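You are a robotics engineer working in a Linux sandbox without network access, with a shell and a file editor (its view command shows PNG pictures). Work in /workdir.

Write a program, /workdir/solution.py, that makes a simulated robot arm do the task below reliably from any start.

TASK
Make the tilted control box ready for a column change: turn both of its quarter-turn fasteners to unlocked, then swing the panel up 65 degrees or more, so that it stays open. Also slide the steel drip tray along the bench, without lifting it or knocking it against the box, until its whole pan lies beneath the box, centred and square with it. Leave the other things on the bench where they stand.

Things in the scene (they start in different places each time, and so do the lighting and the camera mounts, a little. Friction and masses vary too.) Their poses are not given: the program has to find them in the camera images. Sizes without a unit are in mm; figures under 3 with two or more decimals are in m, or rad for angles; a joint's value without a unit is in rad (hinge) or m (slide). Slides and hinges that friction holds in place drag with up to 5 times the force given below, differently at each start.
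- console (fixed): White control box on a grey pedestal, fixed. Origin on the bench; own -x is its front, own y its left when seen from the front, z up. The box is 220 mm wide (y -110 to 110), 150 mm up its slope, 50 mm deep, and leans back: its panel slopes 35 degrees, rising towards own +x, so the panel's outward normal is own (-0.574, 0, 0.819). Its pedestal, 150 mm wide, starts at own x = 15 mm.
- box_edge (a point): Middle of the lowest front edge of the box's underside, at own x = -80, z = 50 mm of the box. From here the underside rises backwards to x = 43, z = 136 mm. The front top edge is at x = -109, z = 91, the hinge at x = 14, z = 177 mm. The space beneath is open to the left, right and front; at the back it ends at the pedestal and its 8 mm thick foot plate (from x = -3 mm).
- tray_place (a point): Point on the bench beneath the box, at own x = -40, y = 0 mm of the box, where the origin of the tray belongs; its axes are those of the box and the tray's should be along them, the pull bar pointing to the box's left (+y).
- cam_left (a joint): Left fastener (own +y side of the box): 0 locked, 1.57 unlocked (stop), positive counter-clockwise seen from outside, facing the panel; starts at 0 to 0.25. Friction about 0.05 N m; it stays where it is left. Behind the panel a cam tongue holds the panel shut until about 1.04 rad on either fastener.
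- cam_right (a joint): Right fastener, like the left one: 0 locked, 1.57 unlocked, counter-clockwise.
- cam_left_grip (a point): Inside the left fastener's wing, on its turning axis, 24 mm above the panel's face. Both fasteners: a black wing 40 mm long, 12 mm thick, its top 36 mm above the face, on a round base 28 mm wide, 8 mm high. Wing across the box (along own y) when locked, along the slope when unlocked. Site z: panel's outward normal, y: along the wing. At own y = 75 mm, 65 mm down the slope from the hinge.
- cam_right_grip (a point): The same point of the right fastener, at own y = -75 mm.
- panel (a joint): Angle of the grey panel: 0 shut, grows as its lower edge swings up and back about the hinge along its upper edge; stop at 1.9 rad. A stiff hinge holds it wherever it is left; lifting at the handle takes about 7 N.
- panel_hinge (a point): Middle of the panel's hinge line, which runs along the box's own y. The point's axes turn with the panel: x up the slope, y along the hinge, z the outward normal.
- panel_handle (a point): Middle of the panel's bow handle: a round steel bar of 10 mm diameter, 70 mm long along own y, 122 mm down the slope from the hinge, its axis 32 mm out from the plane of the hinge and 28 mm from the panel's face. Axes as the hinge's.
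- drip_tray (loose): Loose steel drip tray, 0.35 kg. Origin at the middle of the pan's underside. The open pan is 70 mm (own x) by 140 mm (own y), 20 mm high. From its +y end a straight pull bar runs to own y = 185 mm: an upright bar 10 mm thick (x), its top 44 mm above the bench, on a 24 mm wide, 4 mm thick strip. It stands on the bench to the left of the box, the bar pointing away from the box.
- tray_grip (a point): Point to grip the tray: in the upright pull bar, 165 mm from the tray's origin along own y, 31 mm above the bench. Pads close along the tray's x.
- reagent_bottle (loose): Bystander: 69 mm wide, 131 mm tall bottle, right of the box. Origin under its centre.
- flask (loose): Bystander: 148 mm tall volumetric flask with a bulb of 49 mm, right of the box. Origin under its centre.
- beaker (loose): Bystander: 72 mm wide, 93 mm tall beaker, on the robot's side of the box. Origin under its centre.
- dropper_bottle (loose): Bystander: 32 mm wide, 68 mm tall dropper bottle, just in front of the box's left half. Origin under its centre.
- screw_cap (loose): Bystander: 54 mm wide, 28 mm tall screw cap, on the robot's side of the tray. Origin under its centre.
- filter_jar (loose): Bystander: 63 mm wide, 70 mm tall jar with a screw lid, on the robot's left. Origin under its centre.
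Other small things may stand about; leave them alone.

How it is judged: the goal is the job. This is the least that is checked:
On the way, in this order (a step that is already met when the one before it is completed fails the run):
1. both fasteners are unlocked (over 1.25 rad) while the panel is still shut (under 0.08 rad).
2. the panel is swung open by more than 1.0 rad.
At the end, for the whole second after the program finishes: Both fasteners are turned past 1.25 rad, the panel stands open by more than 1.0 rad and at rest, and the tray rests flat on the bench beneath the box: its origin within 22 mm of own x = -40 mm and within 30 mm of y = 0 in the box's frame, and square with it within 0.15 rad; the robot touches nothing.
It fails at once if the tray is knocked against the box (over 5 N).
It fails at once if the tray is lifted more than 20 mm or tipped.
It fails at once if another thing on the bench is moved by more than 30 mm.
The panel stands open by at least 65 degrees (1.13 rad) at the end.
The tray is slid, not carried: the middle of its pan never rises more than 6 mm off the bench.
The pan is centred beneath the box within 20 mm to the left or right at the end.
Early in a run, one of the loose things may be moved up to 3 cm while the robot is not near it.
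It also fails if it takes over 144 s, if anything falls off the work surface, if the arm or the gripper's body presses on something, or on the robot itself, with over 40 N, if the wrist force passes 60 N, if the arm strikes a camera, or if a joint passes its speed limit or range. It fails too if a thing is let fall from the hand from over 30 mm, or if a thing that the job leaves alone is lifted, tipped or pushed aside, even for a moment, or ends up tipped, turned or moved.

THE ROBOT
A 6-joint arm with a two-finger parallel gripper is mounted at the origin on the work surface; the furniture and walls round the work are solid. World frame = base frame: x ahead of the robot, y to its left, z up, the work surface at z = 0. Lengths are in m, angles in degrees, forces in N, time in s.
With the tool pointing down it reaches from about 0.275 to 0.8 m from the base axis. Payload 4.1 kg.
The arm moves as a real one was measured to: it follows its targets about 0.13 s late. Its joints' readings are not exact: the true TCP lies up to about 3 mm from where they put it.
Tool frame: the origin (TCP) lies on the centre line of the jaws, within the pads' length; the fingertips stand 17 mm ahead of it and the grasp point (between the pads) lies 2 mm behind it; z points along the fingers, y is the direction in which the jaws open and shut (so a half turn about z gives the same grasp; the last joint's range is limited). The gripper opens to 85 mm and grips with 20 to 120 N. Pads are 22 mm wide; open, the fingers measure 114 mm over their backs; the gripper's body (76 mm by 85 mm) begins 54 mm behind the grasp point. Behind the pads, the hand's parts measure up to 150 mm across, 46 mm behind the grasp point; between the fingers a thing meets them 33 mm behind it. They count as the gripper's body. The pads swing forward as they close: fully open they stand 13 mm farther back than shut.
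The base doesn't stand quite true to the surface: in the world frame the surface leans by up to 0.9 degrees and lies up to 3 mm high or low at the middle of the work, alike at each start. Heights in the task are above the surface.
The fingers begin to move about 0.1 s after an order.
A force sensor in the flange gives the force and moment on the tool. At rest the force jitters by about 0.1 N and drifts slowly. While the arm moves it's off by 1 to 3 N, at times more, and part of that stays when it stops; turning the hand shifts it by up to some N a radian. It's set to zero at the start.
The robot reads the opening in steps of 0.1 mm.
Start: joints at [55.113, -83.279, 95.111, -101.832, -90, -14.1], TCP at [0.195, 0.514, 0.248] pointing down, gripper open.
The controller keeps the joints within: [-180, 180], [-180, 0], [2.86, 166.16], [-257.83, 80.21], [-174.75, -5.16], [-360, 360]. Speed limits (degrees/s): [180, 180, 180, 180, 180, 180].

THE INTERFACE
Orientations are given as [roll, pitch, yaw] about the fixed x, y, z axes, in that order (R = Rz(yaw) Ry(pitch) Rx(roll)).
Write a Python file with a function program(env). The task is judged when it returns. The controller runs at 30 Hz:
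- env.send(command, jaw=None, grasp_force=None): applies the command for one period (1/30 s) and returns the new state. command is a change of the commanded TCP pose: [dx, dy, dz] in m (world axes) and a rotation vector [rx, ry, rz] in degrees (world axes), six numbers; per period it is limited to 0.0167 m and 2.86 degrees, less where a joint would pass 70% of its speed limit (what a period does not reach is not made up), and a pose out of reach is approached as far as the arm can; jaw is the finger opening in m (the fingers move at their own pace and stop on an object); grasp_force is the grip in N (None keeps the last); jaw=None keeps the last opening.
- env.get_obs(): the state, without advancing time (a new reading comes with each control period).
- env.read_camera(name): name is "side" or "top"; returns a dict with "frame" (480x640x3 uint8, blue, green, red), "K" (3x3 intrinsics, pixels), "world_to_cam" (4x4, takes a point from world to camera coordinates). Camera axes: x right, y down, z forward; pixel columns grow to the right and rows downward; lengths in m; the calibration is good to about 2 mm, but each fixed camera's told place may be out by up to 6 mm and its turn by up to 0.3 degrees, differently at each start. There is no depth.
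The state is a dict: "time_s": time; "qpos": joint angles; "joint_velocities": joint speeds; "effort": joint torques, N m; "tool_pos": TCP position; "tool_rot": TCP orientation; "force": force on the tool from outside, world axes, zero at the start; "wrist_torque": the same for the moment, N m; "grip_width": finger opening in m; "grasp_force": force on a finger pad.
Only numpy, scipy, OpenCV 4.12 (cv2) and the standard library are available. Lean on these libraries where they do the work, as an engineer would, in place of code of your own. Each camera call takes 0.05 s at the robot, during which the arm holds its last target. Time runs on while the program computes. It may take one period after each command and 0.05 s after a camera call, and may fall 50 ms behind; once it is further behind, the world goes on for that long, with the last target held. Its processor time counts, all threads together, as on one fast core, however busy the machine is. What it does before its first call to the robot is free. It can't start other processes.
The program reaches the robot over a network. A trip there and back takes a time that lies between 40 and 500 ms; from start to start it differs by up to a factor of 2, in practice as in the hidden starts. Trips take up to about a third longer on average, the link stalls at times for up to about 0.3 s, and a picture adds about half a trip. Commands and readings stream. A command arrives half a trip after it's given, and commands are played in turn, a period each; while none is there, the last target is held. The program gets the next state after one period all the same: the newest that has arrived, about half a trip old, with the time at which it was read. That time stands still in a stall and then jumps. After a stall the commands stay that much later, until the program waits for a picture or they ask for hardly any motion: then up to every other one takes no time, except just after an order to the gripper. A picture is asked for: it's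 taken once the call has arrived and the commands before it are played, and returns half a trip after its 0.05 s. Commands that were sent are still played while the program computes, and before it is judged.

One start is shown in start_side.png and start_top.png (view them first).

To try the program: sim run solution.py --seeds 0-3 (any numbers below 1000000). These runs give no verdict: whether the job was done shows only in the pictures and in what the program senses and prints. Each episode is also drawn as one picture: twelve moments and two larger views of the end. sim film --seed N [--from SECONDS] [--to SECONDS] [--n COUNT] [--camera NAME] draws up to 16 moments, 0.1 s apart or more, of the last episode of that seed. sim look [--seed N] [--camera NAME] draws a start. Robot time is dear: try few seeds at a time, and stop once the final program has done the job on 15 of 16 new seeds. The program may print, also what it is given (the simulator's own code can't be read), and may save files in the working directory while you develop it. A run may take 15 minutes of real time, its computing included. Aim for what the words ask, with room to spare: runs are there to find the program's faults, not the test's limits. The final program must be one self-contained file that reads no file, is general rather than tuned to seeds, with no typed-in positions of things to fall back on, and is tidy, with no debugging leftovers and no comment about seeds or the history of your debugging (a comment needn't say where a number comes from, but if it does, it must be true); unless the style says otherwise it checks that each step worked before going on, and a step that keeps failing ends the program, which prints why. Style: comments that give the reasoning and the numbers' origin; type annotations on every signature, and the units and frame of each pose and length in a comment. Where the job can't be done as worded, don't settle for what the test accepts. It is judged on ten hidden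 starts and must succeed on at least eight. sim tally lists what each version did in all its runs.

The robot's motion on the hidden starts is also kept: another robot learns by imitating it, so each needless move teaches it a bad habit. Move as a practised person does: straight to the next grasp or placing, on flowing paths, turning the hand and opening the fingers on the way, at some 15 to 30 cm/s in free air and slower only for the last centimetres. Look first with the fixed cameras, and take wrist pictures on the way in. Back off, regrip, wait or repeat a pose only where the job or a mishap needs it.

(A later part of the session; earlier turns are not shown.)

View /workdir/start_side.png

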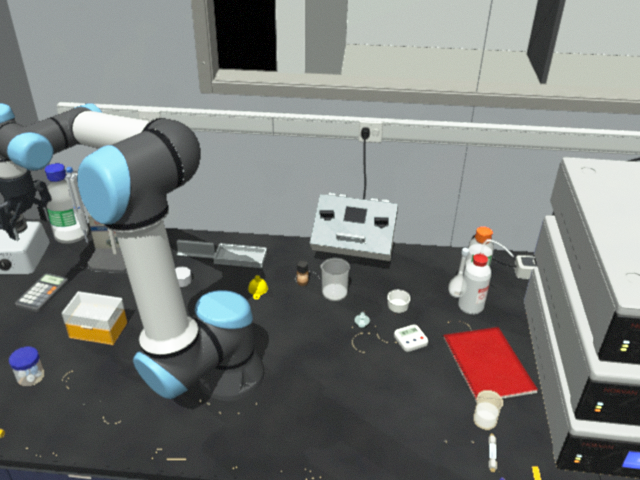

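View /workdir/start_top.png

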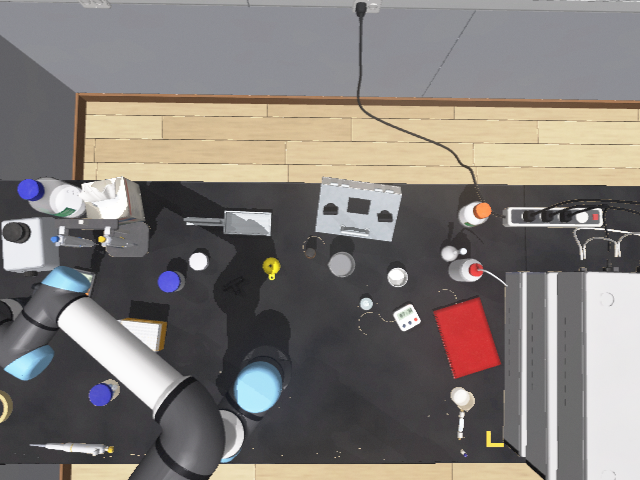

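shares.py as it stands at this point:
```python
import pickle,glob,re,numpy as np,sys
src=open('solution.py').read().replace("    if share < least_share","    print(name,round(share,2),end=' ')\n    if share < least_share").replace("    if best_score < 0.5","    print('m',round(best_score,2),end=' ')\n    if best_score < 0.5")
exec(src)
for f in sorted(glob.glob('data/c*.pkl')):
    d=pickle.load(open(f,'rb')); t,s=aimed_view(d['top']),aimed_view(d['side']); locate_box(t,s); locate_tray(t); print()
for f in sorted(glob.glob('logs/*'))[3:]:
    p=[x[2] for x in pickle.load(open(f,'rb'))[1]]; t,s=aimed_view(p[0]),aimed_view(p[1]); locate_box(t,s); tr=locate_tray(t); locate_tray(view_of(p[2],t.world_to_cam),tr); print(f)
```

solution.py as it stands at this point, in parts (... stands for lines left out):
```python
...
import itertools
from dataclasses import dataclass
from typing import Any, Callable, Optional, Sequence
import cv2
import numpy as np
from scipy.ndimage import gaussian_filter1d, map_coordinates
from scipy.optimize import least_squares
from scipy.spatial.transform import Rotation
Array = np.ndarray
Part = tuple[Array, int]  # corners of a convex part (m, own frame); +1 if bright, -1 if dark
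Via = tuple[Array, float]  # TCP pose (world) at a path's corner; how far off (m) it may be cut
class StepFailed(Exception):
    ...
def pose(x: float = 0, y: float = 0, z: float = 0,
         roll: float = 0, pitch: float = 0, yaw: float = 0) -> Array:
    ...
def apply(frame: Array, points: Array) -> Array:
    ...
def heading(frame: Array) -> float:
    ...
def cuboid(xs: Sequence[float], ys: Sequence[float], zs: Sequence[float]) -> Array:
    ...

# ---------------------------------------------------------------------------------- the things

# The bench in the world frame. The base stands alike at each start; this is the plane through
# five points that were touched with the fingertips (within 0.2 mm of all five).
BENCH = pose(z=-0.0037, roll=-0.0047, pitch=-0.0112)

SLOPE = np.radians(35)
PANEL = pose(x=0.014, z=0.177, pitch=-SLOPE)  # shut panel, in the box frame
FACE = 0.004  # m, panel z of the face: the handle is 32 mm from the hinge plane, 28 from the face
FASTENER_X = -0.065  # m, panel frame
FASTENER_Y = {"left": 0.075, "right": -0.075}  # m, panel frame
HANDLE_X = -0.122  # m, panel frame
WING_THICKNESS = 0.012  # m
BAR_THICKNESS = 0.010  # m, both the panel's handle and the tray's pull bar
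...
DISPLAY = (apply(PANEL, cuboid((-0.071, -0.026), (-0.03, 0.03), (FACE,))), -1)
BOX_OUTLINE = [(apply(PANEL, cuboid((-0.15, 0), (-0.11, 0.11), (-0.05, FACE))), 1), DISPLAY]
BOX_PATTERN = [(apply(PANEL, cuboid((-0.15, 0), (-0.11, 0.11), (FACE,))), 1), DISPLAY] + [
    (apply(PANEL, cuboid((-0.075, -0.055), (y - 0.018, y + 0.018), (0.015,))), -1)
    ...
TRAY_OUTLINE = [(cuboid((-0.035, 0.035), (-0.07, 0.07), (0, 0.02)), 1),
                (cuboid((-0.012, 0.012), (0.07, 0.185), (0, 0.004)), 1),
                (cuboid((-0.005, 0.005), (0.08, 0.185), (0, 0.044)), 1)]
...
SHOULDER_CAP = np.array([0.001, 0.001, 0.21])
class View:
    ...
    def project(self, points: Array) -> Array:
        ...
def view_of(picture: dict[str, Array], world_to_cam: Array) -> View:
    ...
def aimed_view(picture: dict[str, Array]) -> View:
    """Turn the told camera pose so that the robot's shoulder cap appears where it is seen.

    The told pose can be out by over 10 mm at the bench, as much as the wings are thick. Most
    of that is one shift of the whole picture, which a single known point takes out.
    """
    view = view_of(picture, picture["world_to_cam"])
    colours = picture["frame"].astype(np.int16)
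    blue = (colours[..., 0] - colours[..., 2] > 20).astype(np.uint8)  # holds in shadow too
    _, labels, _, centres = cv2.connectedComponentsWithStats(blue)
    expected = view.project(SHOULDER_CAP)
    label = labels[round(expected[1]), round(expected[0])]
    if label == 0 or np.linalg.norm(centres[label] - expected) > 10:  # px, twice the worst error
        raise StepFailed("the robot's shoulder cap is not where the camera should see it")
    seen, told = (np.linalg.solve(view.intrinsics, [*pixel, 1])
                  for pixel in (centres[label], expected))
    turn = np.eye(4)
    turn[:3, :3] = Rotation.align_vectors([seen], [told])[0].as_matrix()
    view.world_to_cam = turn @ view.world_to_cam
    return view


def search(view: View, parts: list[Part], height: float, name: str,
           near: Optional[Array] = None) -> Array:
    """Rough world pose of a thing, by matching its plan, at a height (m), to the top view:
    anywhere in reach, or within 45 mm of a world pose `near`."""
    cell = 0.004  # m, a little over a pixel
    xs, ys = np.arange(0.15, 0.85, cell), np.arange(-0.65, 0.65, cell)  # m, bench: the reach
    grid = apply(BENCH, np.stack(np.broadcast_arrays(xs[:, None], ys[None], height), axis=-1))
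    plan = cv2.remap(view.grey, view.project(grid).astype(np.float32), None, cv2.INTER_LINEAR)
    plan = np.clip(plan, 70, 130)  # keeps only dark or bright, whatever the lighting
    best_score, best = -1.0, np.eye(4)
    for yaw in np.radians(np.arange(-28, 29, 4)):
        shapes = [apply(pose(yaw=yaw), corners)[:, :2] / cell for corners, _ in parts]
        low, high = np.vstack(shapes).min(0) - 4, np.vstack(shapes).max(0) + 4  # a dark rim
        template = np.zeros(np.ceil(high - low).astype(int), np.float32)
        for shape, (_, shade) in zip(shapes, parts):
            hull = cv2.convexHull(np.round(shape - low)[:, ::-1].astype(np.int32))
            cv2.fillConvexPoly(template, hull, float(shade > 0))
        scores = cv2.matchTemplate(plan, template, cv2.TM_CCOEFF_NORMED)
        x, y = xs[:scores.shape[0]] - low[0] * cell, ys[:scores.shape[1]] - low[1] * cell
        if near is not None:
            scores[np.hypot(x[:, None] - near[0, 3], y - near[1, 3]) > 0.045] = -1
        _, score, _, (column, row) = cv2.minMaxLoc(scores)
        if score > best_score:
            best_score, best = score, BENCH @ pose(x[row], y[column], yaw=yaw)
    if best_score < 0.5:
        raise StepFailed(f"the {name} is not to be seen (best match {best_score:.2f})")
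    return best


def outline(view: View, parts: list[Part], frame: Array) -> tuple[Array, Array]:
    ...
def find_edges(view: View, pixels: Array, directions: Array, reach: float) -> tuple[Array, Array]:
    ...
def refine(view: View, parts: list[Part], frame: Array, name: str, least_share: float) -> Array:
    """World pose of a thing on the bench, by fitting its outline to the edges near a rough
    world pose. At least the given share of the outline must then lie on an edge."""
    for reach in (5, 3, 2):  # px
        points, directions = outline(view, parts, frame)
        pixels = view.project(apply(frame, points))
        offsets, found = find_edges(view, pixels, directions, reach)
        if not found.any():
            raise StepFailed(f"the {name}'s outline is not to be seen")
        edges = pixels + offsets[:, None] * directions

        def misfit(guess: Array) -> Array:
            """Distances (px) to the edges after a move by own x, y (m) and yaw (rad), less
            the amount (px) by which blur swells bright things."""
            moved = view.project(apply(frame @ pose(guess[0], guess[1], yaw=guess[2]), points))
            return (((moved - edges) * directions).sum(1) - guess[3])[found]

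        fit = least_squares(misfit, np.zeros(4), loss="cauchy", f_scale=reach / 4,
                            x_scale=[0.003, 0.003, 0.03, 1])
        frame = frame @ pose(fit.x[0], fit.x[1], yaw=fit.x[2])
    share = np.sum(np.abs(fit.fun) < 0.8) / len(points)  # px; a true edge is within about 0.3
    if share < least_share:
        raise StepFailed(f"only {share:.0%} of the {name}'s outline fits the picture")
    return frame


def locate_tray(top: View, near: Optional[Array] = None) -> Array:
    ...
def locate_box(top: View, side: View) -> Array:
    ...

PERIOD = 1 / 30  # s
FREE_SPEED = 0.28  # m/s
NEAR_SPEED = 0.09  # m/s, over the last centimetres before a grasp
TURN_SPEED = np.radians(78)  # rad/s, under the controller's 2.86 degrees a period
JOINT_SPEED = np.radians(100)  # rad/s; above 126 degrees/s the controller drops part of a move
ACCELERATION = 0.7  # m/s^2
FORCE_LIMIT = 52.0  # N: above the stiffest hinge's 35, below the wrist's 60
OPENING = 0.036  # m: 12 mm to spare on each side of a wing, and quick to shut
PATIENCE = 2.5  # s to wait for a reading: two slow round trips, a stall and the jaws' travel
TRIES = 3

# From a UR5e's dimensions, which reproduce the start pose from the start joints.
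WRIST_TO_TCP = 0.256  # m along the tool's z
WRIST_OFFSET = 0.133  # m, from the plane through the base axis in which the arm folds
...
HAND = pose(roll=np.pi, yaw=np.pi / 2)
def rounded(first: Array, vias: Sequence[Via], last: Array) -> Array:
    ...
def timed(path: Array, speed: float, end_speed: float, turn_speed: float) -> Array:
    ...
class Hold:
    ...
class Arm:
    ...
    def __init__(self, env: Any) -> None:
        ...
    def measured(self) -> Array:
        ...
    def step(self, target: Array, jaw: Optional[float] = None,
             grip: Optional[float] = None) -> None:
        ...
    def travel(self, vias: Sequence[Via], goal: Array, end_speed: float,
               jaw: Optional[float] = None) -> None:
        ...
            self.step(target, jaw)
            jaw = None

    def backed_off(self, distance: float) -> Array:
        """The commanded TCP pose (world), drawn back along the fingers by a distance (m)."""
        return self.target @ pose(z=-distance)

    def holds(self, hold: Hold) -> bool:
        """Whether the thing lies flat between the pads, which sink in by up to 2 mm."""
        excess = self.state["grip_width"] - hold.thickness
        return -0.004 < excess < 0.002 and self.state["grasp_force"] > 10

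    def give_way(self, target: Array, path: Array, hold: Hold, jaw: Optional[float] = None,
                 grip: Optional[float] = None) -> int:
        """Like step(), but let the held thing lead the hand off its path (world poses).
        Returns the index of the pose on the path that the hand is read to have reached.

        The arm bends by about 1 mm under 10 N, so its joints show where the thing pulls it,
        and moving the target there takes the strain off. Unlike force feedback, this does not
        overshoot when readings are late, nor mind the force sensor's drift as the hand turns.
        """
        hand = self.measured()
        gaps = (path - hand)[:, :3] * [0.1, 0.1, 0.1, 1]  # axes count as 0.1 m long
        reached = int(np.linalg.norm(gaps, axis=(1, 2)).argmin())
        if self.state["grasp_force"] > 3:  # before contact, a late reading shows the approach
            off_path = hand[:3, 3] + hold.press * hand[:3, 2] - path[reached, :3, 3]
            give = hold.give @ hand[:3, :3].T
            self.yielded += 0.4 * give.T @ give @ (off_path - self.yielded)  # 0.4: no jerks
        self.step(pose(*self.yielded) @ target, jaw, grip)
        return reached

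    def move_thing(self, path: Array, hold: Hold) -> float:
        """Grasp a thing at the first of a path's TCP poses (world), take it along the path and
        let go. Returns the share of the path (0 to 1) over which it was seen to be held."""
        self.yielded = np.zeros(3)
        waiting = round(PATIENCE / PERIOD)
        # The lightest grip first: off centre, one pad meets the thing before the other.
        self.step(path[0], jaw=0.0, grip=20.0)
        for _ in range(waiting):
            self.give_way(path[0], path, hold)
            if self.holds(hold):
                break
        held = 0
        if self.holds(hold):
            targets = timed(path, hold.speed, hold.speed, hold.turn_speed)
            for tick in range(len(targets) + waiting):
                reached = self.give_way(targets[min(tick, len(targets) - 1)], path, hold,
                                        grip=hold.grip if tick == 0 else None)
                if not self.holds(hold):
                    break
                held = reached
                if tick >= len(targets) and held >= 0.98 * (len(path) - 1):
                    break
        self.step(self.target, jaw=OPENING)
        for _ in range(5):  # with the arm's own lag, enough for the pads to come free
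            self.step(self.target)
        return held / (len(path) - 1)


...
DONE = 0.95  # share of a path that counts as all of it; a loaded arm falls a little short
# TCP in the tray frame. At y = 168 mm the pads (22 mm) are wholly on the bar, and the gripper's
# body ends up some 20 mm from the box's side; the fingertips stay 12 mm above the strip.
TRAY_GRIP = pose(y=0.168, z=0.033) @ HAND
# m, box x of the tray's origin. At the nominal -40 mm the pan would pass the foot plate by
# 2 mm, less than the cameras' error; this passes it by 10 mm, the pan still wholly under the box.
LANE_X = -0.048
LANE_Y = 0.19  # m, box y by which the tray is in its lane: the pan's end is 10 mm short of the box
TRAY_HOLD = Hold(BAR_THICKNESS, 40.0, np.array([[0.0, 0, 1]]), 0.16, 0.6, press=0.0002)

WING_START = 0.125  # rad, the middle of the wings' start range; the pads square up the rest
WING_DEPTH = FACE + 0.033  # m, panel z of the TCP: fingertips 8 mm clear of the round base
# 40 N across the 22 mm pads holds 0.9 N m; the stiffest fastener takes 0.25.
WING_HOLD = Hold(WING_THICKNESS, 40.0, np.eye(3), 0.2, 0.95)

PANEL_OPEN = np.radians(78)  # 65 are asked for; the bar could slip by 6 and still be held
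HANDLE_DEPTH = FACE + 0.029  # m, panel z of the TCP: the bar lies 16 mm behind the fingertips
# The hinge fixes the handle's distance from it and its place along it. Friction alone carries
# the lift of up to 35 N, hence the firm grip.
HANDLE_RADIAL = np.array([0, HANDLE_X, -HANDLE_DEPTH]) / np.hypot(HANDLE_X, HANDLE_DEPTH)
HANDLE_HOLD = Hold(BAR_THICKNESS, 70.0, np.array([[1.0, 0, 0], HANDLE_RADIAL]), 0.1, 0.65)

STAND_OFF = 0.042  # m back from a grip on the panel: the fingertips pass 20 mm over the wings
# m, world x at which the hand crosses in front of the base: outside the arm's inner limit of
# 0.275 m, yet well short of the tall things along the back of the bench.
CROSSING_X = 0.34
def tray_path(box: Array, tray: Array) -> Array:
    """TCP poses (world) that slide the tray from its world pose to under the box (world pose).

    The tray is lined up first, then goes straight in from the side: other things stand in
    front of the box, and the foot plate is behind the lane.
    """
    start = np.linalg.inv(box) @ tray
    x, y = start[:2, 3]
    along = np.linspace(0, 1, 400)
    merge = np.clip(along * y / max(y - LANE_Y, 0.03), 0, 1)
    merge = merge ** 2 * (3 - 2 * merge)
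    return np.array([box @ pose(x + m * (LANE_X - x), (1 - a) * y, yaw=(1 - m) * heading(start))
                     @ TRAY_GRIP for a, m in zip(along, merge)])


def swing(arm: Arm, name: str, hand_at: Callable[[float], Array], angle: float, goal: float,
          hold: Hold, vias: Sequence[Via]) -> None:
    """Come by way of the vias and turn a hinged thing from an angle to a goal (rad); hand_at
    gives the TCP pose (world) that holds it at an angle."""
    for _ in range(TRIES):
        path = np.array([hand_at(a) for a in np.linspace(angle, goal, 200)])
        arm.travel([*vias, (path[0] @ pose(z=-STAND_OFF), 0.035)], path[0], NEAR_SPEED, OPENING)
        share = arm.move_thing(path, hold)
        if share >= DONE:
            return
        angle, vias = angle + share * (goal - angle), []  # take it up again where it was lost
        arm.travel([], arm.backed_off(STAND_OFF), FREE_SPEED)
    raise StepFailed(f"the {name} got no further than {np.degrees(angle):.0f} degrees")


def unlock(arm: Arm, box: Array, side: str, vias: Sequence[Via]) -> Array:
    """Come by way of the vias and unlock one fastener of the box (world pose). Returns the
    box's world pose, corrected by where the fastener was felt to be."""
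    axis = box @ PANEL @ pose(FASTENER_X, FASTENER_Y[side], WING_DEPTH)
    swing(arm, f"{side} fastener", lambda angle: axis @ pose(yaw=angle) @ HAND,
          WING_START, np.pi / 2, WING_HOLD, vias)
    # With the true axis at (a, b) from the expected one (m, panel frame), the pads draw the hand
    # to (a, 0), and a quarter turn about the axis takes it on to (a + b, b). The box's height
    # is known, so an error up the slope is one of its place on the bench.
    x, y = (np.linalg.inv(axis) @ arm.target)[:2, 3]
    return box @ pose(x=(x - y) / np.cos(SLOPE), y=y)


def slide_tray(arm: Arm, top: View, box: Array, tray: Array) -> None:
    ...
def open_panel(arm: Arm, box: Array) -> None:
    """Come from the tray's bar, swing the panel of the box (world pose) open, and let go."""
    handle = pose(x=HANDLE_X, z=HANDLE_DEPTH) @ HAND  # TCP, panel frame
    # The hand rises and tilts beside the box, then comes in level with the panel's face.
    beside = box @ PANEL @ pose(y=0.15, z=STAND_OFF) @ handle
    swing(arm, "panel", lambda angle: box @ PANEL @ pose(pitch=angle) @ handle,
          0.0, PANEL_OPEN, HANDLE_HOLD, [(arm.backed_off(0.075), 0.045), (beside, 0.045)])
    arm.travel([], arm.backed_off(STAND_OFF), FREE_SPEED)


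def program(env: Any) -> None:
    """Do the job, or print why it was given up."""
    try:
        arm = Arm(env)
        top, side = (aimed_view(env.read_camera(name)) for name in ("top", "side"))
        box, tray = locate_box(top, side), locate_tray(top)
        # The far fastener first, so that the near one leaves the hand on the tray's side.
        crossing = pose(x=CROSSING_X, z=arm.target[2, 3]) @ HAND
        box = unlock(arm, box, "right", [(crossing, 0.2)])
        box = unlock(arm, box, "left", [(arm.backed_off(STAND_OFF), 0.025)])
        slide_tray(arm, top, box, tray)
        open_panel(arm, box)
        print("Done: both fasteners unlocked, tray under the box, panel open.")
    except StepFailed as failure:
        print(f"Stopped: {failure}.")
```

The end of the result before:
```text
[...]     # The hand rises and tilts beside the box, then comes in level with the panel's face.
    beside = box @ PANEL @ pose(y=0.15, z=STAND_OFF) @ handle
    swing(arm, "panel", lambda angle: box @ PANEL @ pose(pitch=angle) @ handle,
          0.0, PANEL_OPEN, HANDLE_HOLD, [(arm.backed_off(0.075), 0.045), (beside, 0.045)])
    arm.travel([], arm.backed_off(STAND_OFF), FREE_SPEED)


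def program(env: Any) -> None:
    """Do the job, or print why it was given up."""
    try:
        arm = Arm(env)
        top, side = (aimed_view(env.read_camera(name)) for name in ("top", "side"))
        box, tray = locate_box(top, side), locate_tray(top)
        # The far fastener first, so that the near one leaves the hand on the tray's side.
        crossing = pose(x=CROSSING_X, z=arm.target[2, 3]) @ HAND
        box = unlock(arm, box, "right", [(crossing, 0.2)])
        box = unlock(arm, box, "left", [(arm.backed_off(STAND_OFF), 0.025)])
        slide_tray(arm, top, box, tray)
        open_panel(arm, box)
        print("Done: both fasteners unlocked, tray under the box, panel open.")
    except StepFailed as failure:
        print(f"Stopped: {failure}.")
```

```bash
cd /workdir; python3 - <<'E'
s=open('solution.py').read()
def rep(a,b):
    global s
    assert s.count(a)==1,a
    s=s.replace(a,b)
rep('''    def holds(self, hold: Hold) -> bool:
        """Whether the thing lies flat between the pads, which sink in by up to 2 mm."""
        excess = self.state["grip_width"] - hold.thickness
        return -0.004 < excess < 0.002 and self.state["grasp_force"] > 10

    def give_way(self, target: Array, path: Array, hold: Hold, jaw: Optional[float] = None,
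                 grip: Optional[float] = None) -> int:
        """Like step(), but let the held thing lead the hand off its path (world poses).
        Returns the index of the pose on the path that the hand is read to have reached.
''','''    def is_empty(self, hold: Hold) -> bool:
        """Whether the jaws have shut past the thing; a firm grip sinks in by under 3 mm."""
        return self.state["grip_width"] < hold.thickness - 0.005

    def holds(self, hold: Hold) -> bool:
        """Whether the thing lies flat between the pads."""
        return (not self.is_empty(hold) and self.state["grasp_force"] > 10
                and self.state["grip_width"] < hold.thickness + 0.002)

    def give_way(self, target: Array, path: Array, hold: Hold,
                 grip: Optional[float] = None) -> int:
        """Command a TCP pose (world) on a path of such poses, but let the held thing lead the
        hand off it. Returns the index on the path that the hand is read to have reached.
''')
rep("self.step(pose(*self.yielded) @ target, jaw, grip)","self.step(pose(*self.yielded) @ target, grip=grip)")
rep('''            if self.holds(hold):
                break
        held = 0''','''            if self.holds(hold) or self.is_empty(hold):
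                break
        held = 0''')
rep('''                if not self.holds(hold):
                    break
                held = reached
                if tick >= len(targets) and held >= 0.98 * (len(path) - 1):
                    break
''','''                if self.holds(hold):
                    held = reached
                arrived = tick >= len(targets) and held >= 0.98 * (len(path) - 1)
                if arrived or self.is_empty(hold):
                    break
''')
rep("> 10:  # px, twice the worst error","> 15:  # px, beyond any mount error")
rep('''PANEL_OPEN = np.radians(78)  # 65 are asked for; the bar could slip by 6 and still be held
HANDLE_DEPTH = FACE + 0.029  # m, panel z of the TCP: the bar lies 16 mm behind the fingertips
''','''HANDLE_DEPTH = FACE + 0.029  # m, panel z of the TCP: the bar lies 16 mm behind the fingertips
HANDLE_SLIP = np.radians(7)  # the panel's lag by the time the bar has slid those 16 mm
PANEL_OPEN = np.radians(78)  # over the 65 degrees asked for, even at DONE and with that lag
''')
rep('''          hold: Hold, vias: Sequence[Via]) -> None:
    """Come by way of the vias and turn a hinged thing from an angle to a goal (rad); hand_at
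    gives the TCP pose (world) that holds it at an angle."""''','''          hold: Hold, vias: Sequence[Via], slip: float = 0.0) -> None:
    """Come by way of the vias and turn a hinged thing from an angle to a goal (rad). hand_at
    gives the TCP pose (world) that holds it at an angle; a thing that slides out of the jaws
    is by then `slip` (rad) behind the hand, and is taken up again there."""''')
rep("        angle, vias = angle + share * (goal - angle), []  # take it up again where it was lost\n","        angle, vias = angle + max(share * (goal - angle) - slip, 0.0), []\n")
rep('''    beside = box @ PANEL @ pose(y=0.15, z=STAND_OFF) @ handle
''','''    beside = box @ PANEL @ pose(y=0.15, z=STAND_OFF) @ handle  # TCP, world
''')
rep('''          0.0, PANEL_OPEN, HANDLE_HOLD, [(arm.backed_off(0.075), 0.045), (beside, 0.045)])''','''          0.0, PANEL_OPEN, HANDLE_HOLD, [(arm.backed_off(0.075), 0.045), (beside, 0.045)],
          HANDLE_SLIP)''')
rep("z=arm.target[2, 3]) @ HAND\n","z=arm.target[2, 3]) @ HAND  # TCP, world\n")
rep("FASTENER_Y[side], WING_DEPTH)\n","FASTENER_Y[side], WING_DEPTH)  # world\n")
rep("    start = np.linalg.inv(box) @ tray\n","    start = np.linalg.inv(box) @ tray  # the tray, box frame\n")
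rep("SLOPE = np.radians(35)\n","SLOPE = np.radians(35)  # of the shut panel against the bench\n")
rep("TRAY_HOLD = Hold(","# The bench sets the hand's height. Leaning on it by 0.2 mm (a few N) keeps the tray down.\nTRAY_HOLD = Hold(")
rep("HANDLE_RADIAL = np.array([0, HANDLE_X","HANDLE_RADIAL = np.array([0, HANDLE_X")
rep("# The hinge fixes the handle's distance from it and its place along it. Friction alone carries\n# the lift of up to 35 N, hence the firm grip.","# The hinge fixes the handle's distance from it (the radial direction, tool frame) and its place\n# along it. Friction alone carries the lift of up to 35 N, hence the firm grip.")
open('solution.py','w').write(s)
E
cat > fault.py <<'E'

_b0=locate_box
def locate_box(t,s):
    b=_b0(t,s); k=1 if b[1,3]<-.29 else -1
    print('injected',k); return b@pose(x=.006*k,y=.005*k)
E
cat solution.py fault.py wrap.py > dev.py; sim run dev.py --seeds 6-7 | tee o.txt; python3 final.py $(grep -o 'logs/.*pkl' o.txt); python3 - <<'E'
import pickle,glob,numpy as np
src=open('solution.py').read().replace("    if share < least_share","    print(name,round(share,2),end=' ')\n    if share < least_share").replace("    if best_score < 0.5","    print('m',round(best_score,2),end=' ')\n    if best_score < 0.5")
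exec(src)
ims=[]
for f in sorted(glob.glob('logs/*'))[-9:-2]:
    p=[x[2] for x in pickle.load(open(f,'rb'))[1]]; t=aimed_view(p[0]); tr=locate_tray(t); v=view_of(p[2],t.world_to_cam); a=locate_tray(v,tr)
    # imitate the arm's shadow over half of the tray, and over all of it
    c=int(v.project(a[:3,3])[0]); g=v.grey.copy()
    for lo in (c,0):
        v.grey=g.copy(); v.grey[:,lo:]*=.5; b=locate_tray(v,tr); print(((b-a)[:2,3]*1e3).round(1),end=' ')
    print()
E
```

```text
seed 6: ran (10.35 s)
  peaks (forces smoothed over 0.04 s; joint_speed as a share of its limit): {'wrist_N': 54.32, 'joint_speed': 0.33}
  printed:
    logs/223462215.pkl
    injected 1
    box [ 506.2 -291.2] -3.6
    tray [477.3  47.9] -3.3
    Stopped: the hand met a force of 53 N.
seed 7: ran (30.27 s)
  peaks (forces smoothed over 0.04 s; joint_speed as a share of its limit): {'wrist_N': 36.24, 'joint_speed': 0.53}
  printed:
    logs/223462215.pkl
    injected -1
    box [ 494.4 -237. ] -5.5
    tray [452.6  65.3] 8.0
    t8.2 share 0.985 end [-6.9  2.5 -0.8] Fmax 36 w 10.8-11.4 q3 131
    felt [ 499.9 -234.9] -5.5
    t13.6 share 0.990 end [-0.4  0.7 -0.2] Fmax 14 w 11.1-11.7 q3 142
    felt [ 499.7 -234.3] -5.5
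    tray [438.6  58.1] 8.0
    t20.5 share 0.987 end [ 0.  -0.   0.1] Fmax 7 w 9.3-9.6 q3 126
    t26.1 share 0.985 end [-0.4  0.2 -0.2] Fmax 16 w 7.7-9.2 q3 66
    Done: both fasteners unlocked, tray under the box, panel open.
seed 6 drawn, picture: /workdir/pics/film_46_6.png
seed 7 drawn, picture: /workdir/pics/film_46_7.png
2 run
logs/223462215.pkl tray x -48.5 y -3.5 yaw -0.6 n117 panel 77
logs/223462215.pkl tray x -48.5 y -3.5 yaw -0.6 n117 panel 77
m 0.94 tray 0.99 m 0.94 tray 1.0 m 0.93 tray 1.0 [-0.  0.] m 0.87 tray 1.0 [0. 0.] 
m 0.94 tray 0.99 m 0.94 tray 1.0 m 0.93 tray 1.0 [-0.  0.] m 0.87 tray 1.0 [0. 0.] 
m 0.92 tray 0.99 m 0.92 tray 0.99 m 0.9 tray 0.99 [-0.  0.] m 0.84 tray 0.99 [-0. -0.] 
m 0.94 tray 0.99 m 0.93 tray 0.99 m 0.9 tray 0.99 [-0.  0.] m 0.81 tray 0.99 [0. 0.] 
m 0.94 tray 0.99 m 0.95 tray 0.99 m 0.92 tray 0.99 [ 0. -0.] m 0.84 tray 0.99 [0. 0.] 
m 0.92 tray 0.99 m 0.92 tray 0.99 m 0.92 tray 0.99 [-0.  0.] m 0.84 tray 0.99 [-0. -0.] 
m 0.91 tray 0.99 m 0.91 tray 0.99 m 0.89 tray 0.99 [0. 0.] m 0.79 tray 0.99 [ 0. -0.]
```

```bash
cd /workdir; sed -i 's/^FORCE_LIMIT = 52.0/FORCE_LIMIT = 55.0/' solution.py; awk 'length>100' solution.py; sim run solution.py --seeds 100-103 | tee f1.txt
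```

```text
seed 100: ran (30.49 s, 0.07 s of it while the program computed)
  peaks (forces smoothed over 0.04 s; joint_speed as a share of its limit): {'wrist_N': 23.04, 'joint_speed': 0.52}
  printed:
    Done: both fasteners unlocked, tray under the box, panel open.
seed 101: ran (28.64 s, 0.06 s of it while the program computed)
  peaks (forces smoothed over 0.04 s; joint_speed as a share of its limit): {'wrist_N': 14.19, 'joint_speed': 0.54}
  printed:
    Done: both fasteners unlocked, tray under the box, panel open.
seed 102: ran (27.34 s, 0.05 s of it while the program computed)
  peaks (forces smoothed over 0.04 s; joint_speed as a share of its limit): {'wrist_N': 16.81, 'joint_speed': 0.54}
  printed:
    Done: both fasteners unlocked, tray under the box, panel open.
seed 103: ran (30.47 s)
  peaks (forces smoothed over 0.04 s; joint_speed as a share of its limit): {'wrist_N': 19.11, 'joint_speed': 0.54}
  printed:
    Done: both fasteners unlocked, tray under the box, panel open.
seed 100 drawn, picture: /workdir/pics/film_50_100.png
seed 101 drawn, picture: /workdir/pics/film_50_101.png
seed 102 drawn, picture: /workdir/pics/film_50_102.png
seed 103 drawn, picture: /workdir/pics/film_50_103.png
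4 run
```

View /workdir/pics/film_50_100.png

```bash
cd /workdir; sim film --seed 102 --from 16.5 --to 21.5 --n 16 --camera side
```

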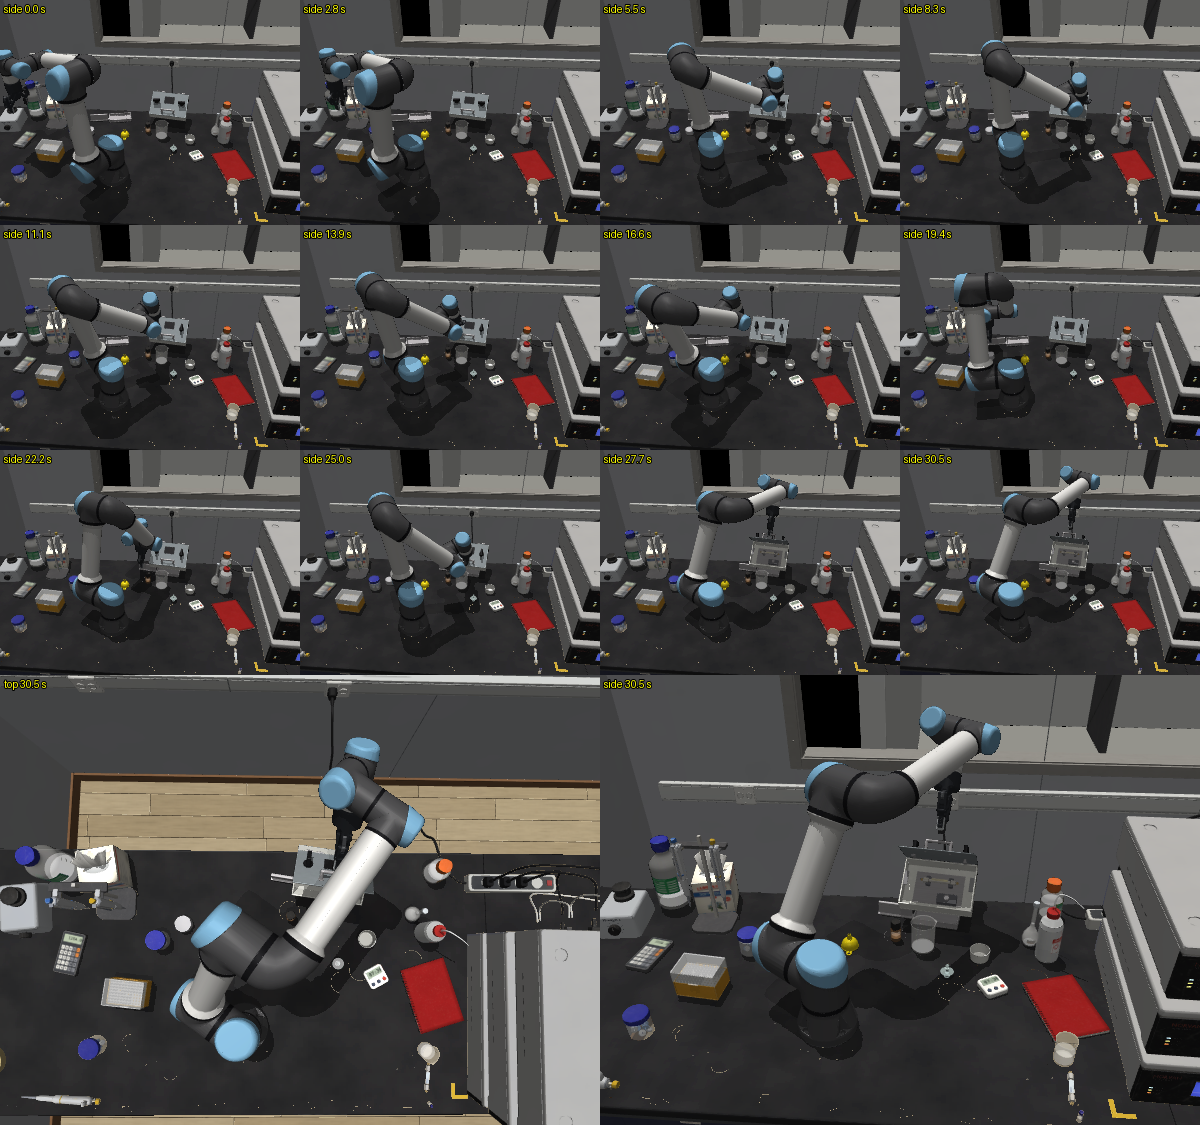

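```text
picture: /workdir/pics/part_5_102.png
```

```bash
cd /workdir; for r in 104-107 108-111 112-115; do sim run solution.py --seeds $r | tee -a f1.txt | grep -v -e drawn -e printed; done; python3 - <<'E'
import re,cv2,numpy as np
T=[]
for n,f in re.findall(r'seed (\d+) drawn, picture: (\S+)',open('f1.txt').read()):
    im=cv2.imread(f); a=im[820:940,250:410]; b=im[820:960,860:1020][:120+20]; b=b[10:130]
    t=cv2.resize(np.hstack([a,b]),None,fx=2,fy=2,interpolation=cv2.INTER_CUBIC); t=(255*(t/255.)**.7).astype(np.uint8)
    cv2.putText(t,n,(4,18),0,.6,(0,0,255),2); T.append(t)
while len(T)%3: T.append(T[0]*0)
cv2.imwrite('z.png',np.vstack([np.hstack(T[i:i+3]) for i in range(0,len(T),3)]))
E
sim tally
```

View /workdir/z.png

```text
seed 104: ran (27.57 s, 0.05 s of it while the program computed)
  peaks (forces smoothed over 0.04 s; joint_speed as a share of its limit): {'wrist_N': 18.77, 'joint_speed': 0.54}
    Done: both fasteners unlocked, tray under the box, panel open.
seed 105: ran (29.0 s)
  peaks (forces smoothed over 0.04 s; joint_speed as a share of its limit): {'wrist_N': 15.87, 'joint_speed': 0.54}
    Done: both fasteners unlocked, tray under the box, panel open.
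seed 106: ran (29.52 s, 0.06 s of it while the program computed)
  peaks (forces smoothed over 0.04 s; joint_speed as a share of its limit): {'wrist_N': 16.52, 'joint_speed': 0.53}
    Done: both fasteners unlocked, tray under the box, panel open.
seed 107: ran (27.13 s)
  peaks (forces smoothed over 0.04 s; joint_speed as a share of its limit): {'wrist_N': 16.22, 'joint_speed': 0.53}
    Done: both fasteners unlocked, tray under the box, panel open.
4 run
seed 108: ran (28.83 s)
  peaks (forces smoothed over 0.04 s; joint_speed as a share of its limit): {'wrist_N': 22.61, 'joint_speed': 0.54}
    Done: both fasteners unlocked, tray under the box, panel open.
seed 109: ran (27.61 s)
  peaks (forces smoothed over 0.04 s; joint_speed as a share of its limit): {'wrist_N': 26.96, 'joint_speed': 0.54}
    Done: both fasteners unlocked, tray under the box, panel open.
seed 110: ran (30.23 s, 0.05 s of it while the program computed)
  peaks (forces smoothed over 0.04 s; joint_speed as a share of its limit): {'wrist_N': 17.04, 'joint_speed': 0.53}
    Done: both fasteners unlocked, tray under the box, panel open.
seed 111: ran (28.46 s)
  peaks (forces smoothed over 0.04 s; joint_speed as a share of its limit): {'wrist_N': 16.09, 'joint_speed': 0.53}
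    Done: both fasteners unlocked, tray under the box, panel open.
4 run
seed 112: ran (27.07 s)
  peaks (forces smoothed over 0.04 s; joint_speed as a share of its limit): {'wrist_N': 25.81, 'joint_speed': 0.54}
    Done: both fasteners unlocked, tray under the box, panel open.
seed 113: ran (30.09 s, 0.05 s of it while the program computed)
  peaks (forces smoothed over 0.04 s; joint_speed as a share of its limit): {'wrist_N': 14.07, 'joint_speed': 0.54}
    Done: both fasteners unlocked, tray under the box, panel open.
seed 114: ran (30.07 s, 0.07 s of it while the program computed)
  peaks (forces smoothed over 0.04 s; joint_speed as a share of its limit): {'wrist_N': 23.45, 'joint_speed': 0.54}
    Done: both fasteners unlocked, tray under the box, panel open.
seed 115: ran (26.77 s)
  peaks (forces smoothed over 0.04 s; joint_speed as a share of its limit): {'wrist_N': 20.17, 'joint_speed': 0.54}
    Done: both fasteners unlocked, tray under the box, panel open.
4 run
versions 1-3: 13 runs
version 4, dev.py: 3 runs, on seeds 1-3; peak wrist force 61 N, highest fall 0 mm, largest shift of a thing to be left alone 2 mm
version 5, dev.py: 1 runs, on seeds 0; peak wrist force 47 N, highest fall 0 mm, largest shift of a thing to be left alone 0 mm
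version 6, dev.py: 2 runs, on seeds 1-2; peak wrist force 62 N, highest fall 0 mm, largest shift of a thing to be left alone 2 mm
version 7, idle.py: 8 runs, on seeds 20-27; peak wrist force 0 N, highest fall 0 mm, largest shift of a thing to be left alone 1 mm
version 8, dev.py: 2 runs, on seeds 1-2; peak wrist force 67 N, highest fall 0 mm, largest shift of a thing to be left alone 2 mm
version 9, dev.py: 4 runs, on seeds 2-5; peak wrist force 69 N, highest fall 0 mm, largest shift of a thing to be left alone 1 mm
version 10, dev.py: 2 runs, on seeds 4-5; peak wrist force 1 N, highest fall 0 mm, largest shift of a thing to be left alone 1 mm
version 11, dev.py: 2 runs, on seeds 4-5; peak wrist force 30 N, highest fall 0 mm, largest shift of a thing to be left alone 1 mm
version 12, dev.py: 6 runs, on seeds 4-9; peak wrist force 30 N, highest fall 0 mm, largest shift of a thing to be left alone 1 mm
version 13, dev.py: 1 runs, on seeds 10; peak wrist force 54 N, highest fall 0 mm, largest shift of a thing to be left alone 0 mm
version 14, dev.py: 2 runs, on seeds 6-7; peak wrist force 54 N, highest fall 0 mm, largest shift of a thing to be left alone 0 mm
version 15, solution.py as it stands: 16 runs, on seeds 100-115; peak wrist force 27 N, highest fall 0 mm, largest shift of a thing to be left alone 3 mm
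```

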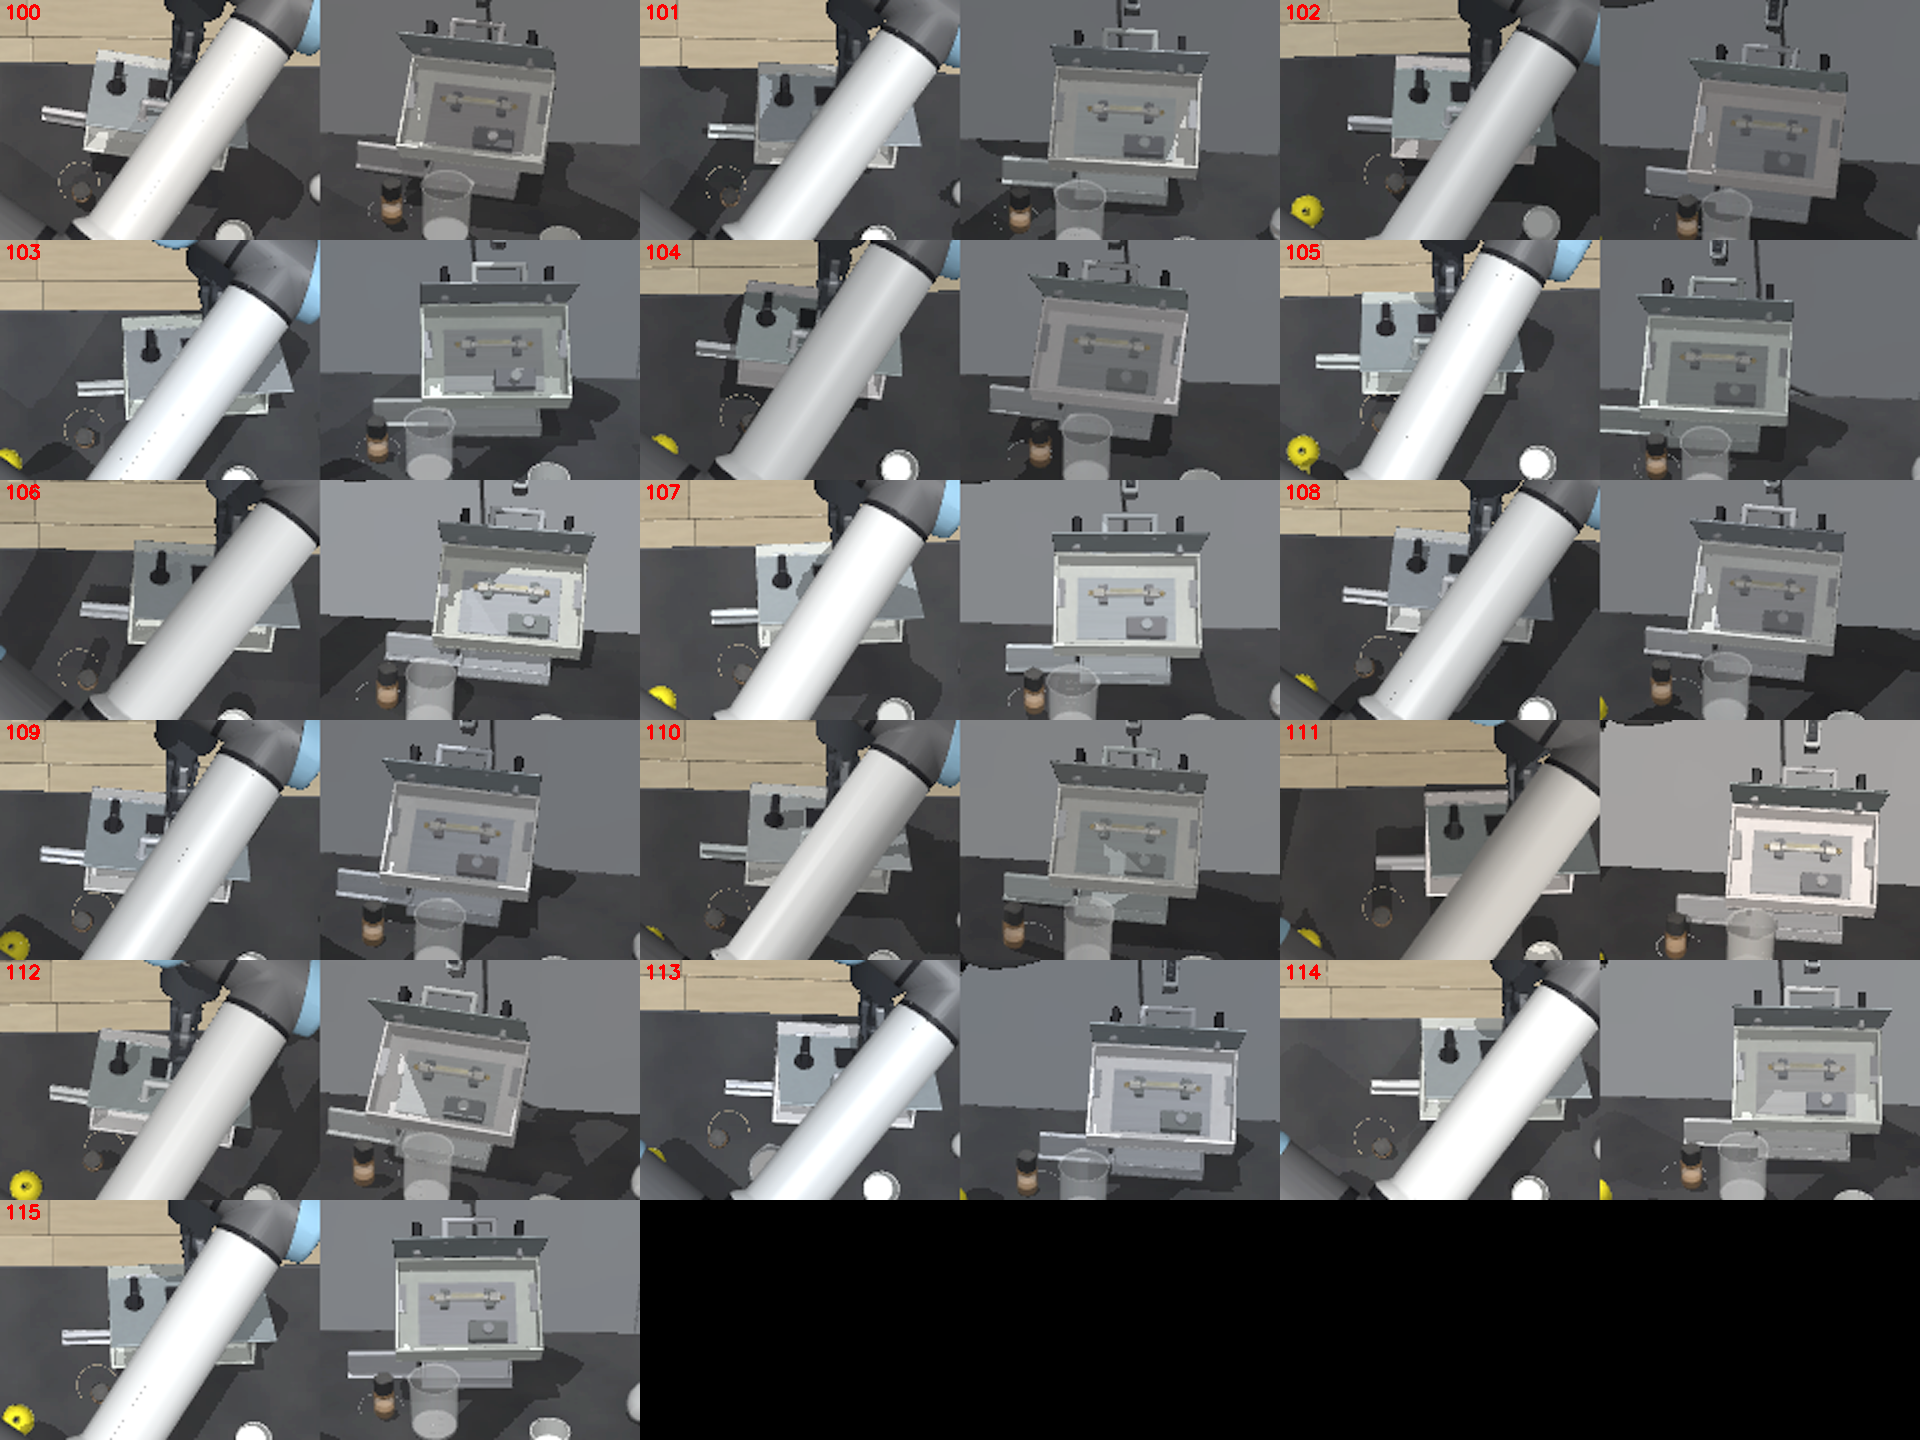

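```bash
cd /workdir; printf 'def program(env):\n    for _ in range(15): env.send([0]*6)\n' > still.py; sim run still.py --seeds 100-115 | tail -1; sim tally | tail -3; mkdir -p dev_files; mv still.py cap.py caps.py idle.py mont.py vis.py dev.py wrap.py fault.py final.py show.py shares.py offline.py *_body.py m_*.png z.png o.txt f1.txt data logs dev_files/; ls
```

```text
16 run
version 14, dev.py: 2 runs, on seeds 6-7; peak wrist force 54 N, highest fall 0 mm, largest shift of a thing to be left alone 0 mm
version 15, solution.py as it stands: 16 runs, on seeds 100-115; peak wrist force 27 N, highest fall 0 mm, largest shift of a thing to be left alone 3 mm
version 16, still.py: 16 runs, on seeds 100-115; peak wrist force 0 N, highest fall 0 mm, largest shift of a thing to be left alone 3 mm
dev_files
pics
solution.py
start_side.png
start_top.png
```

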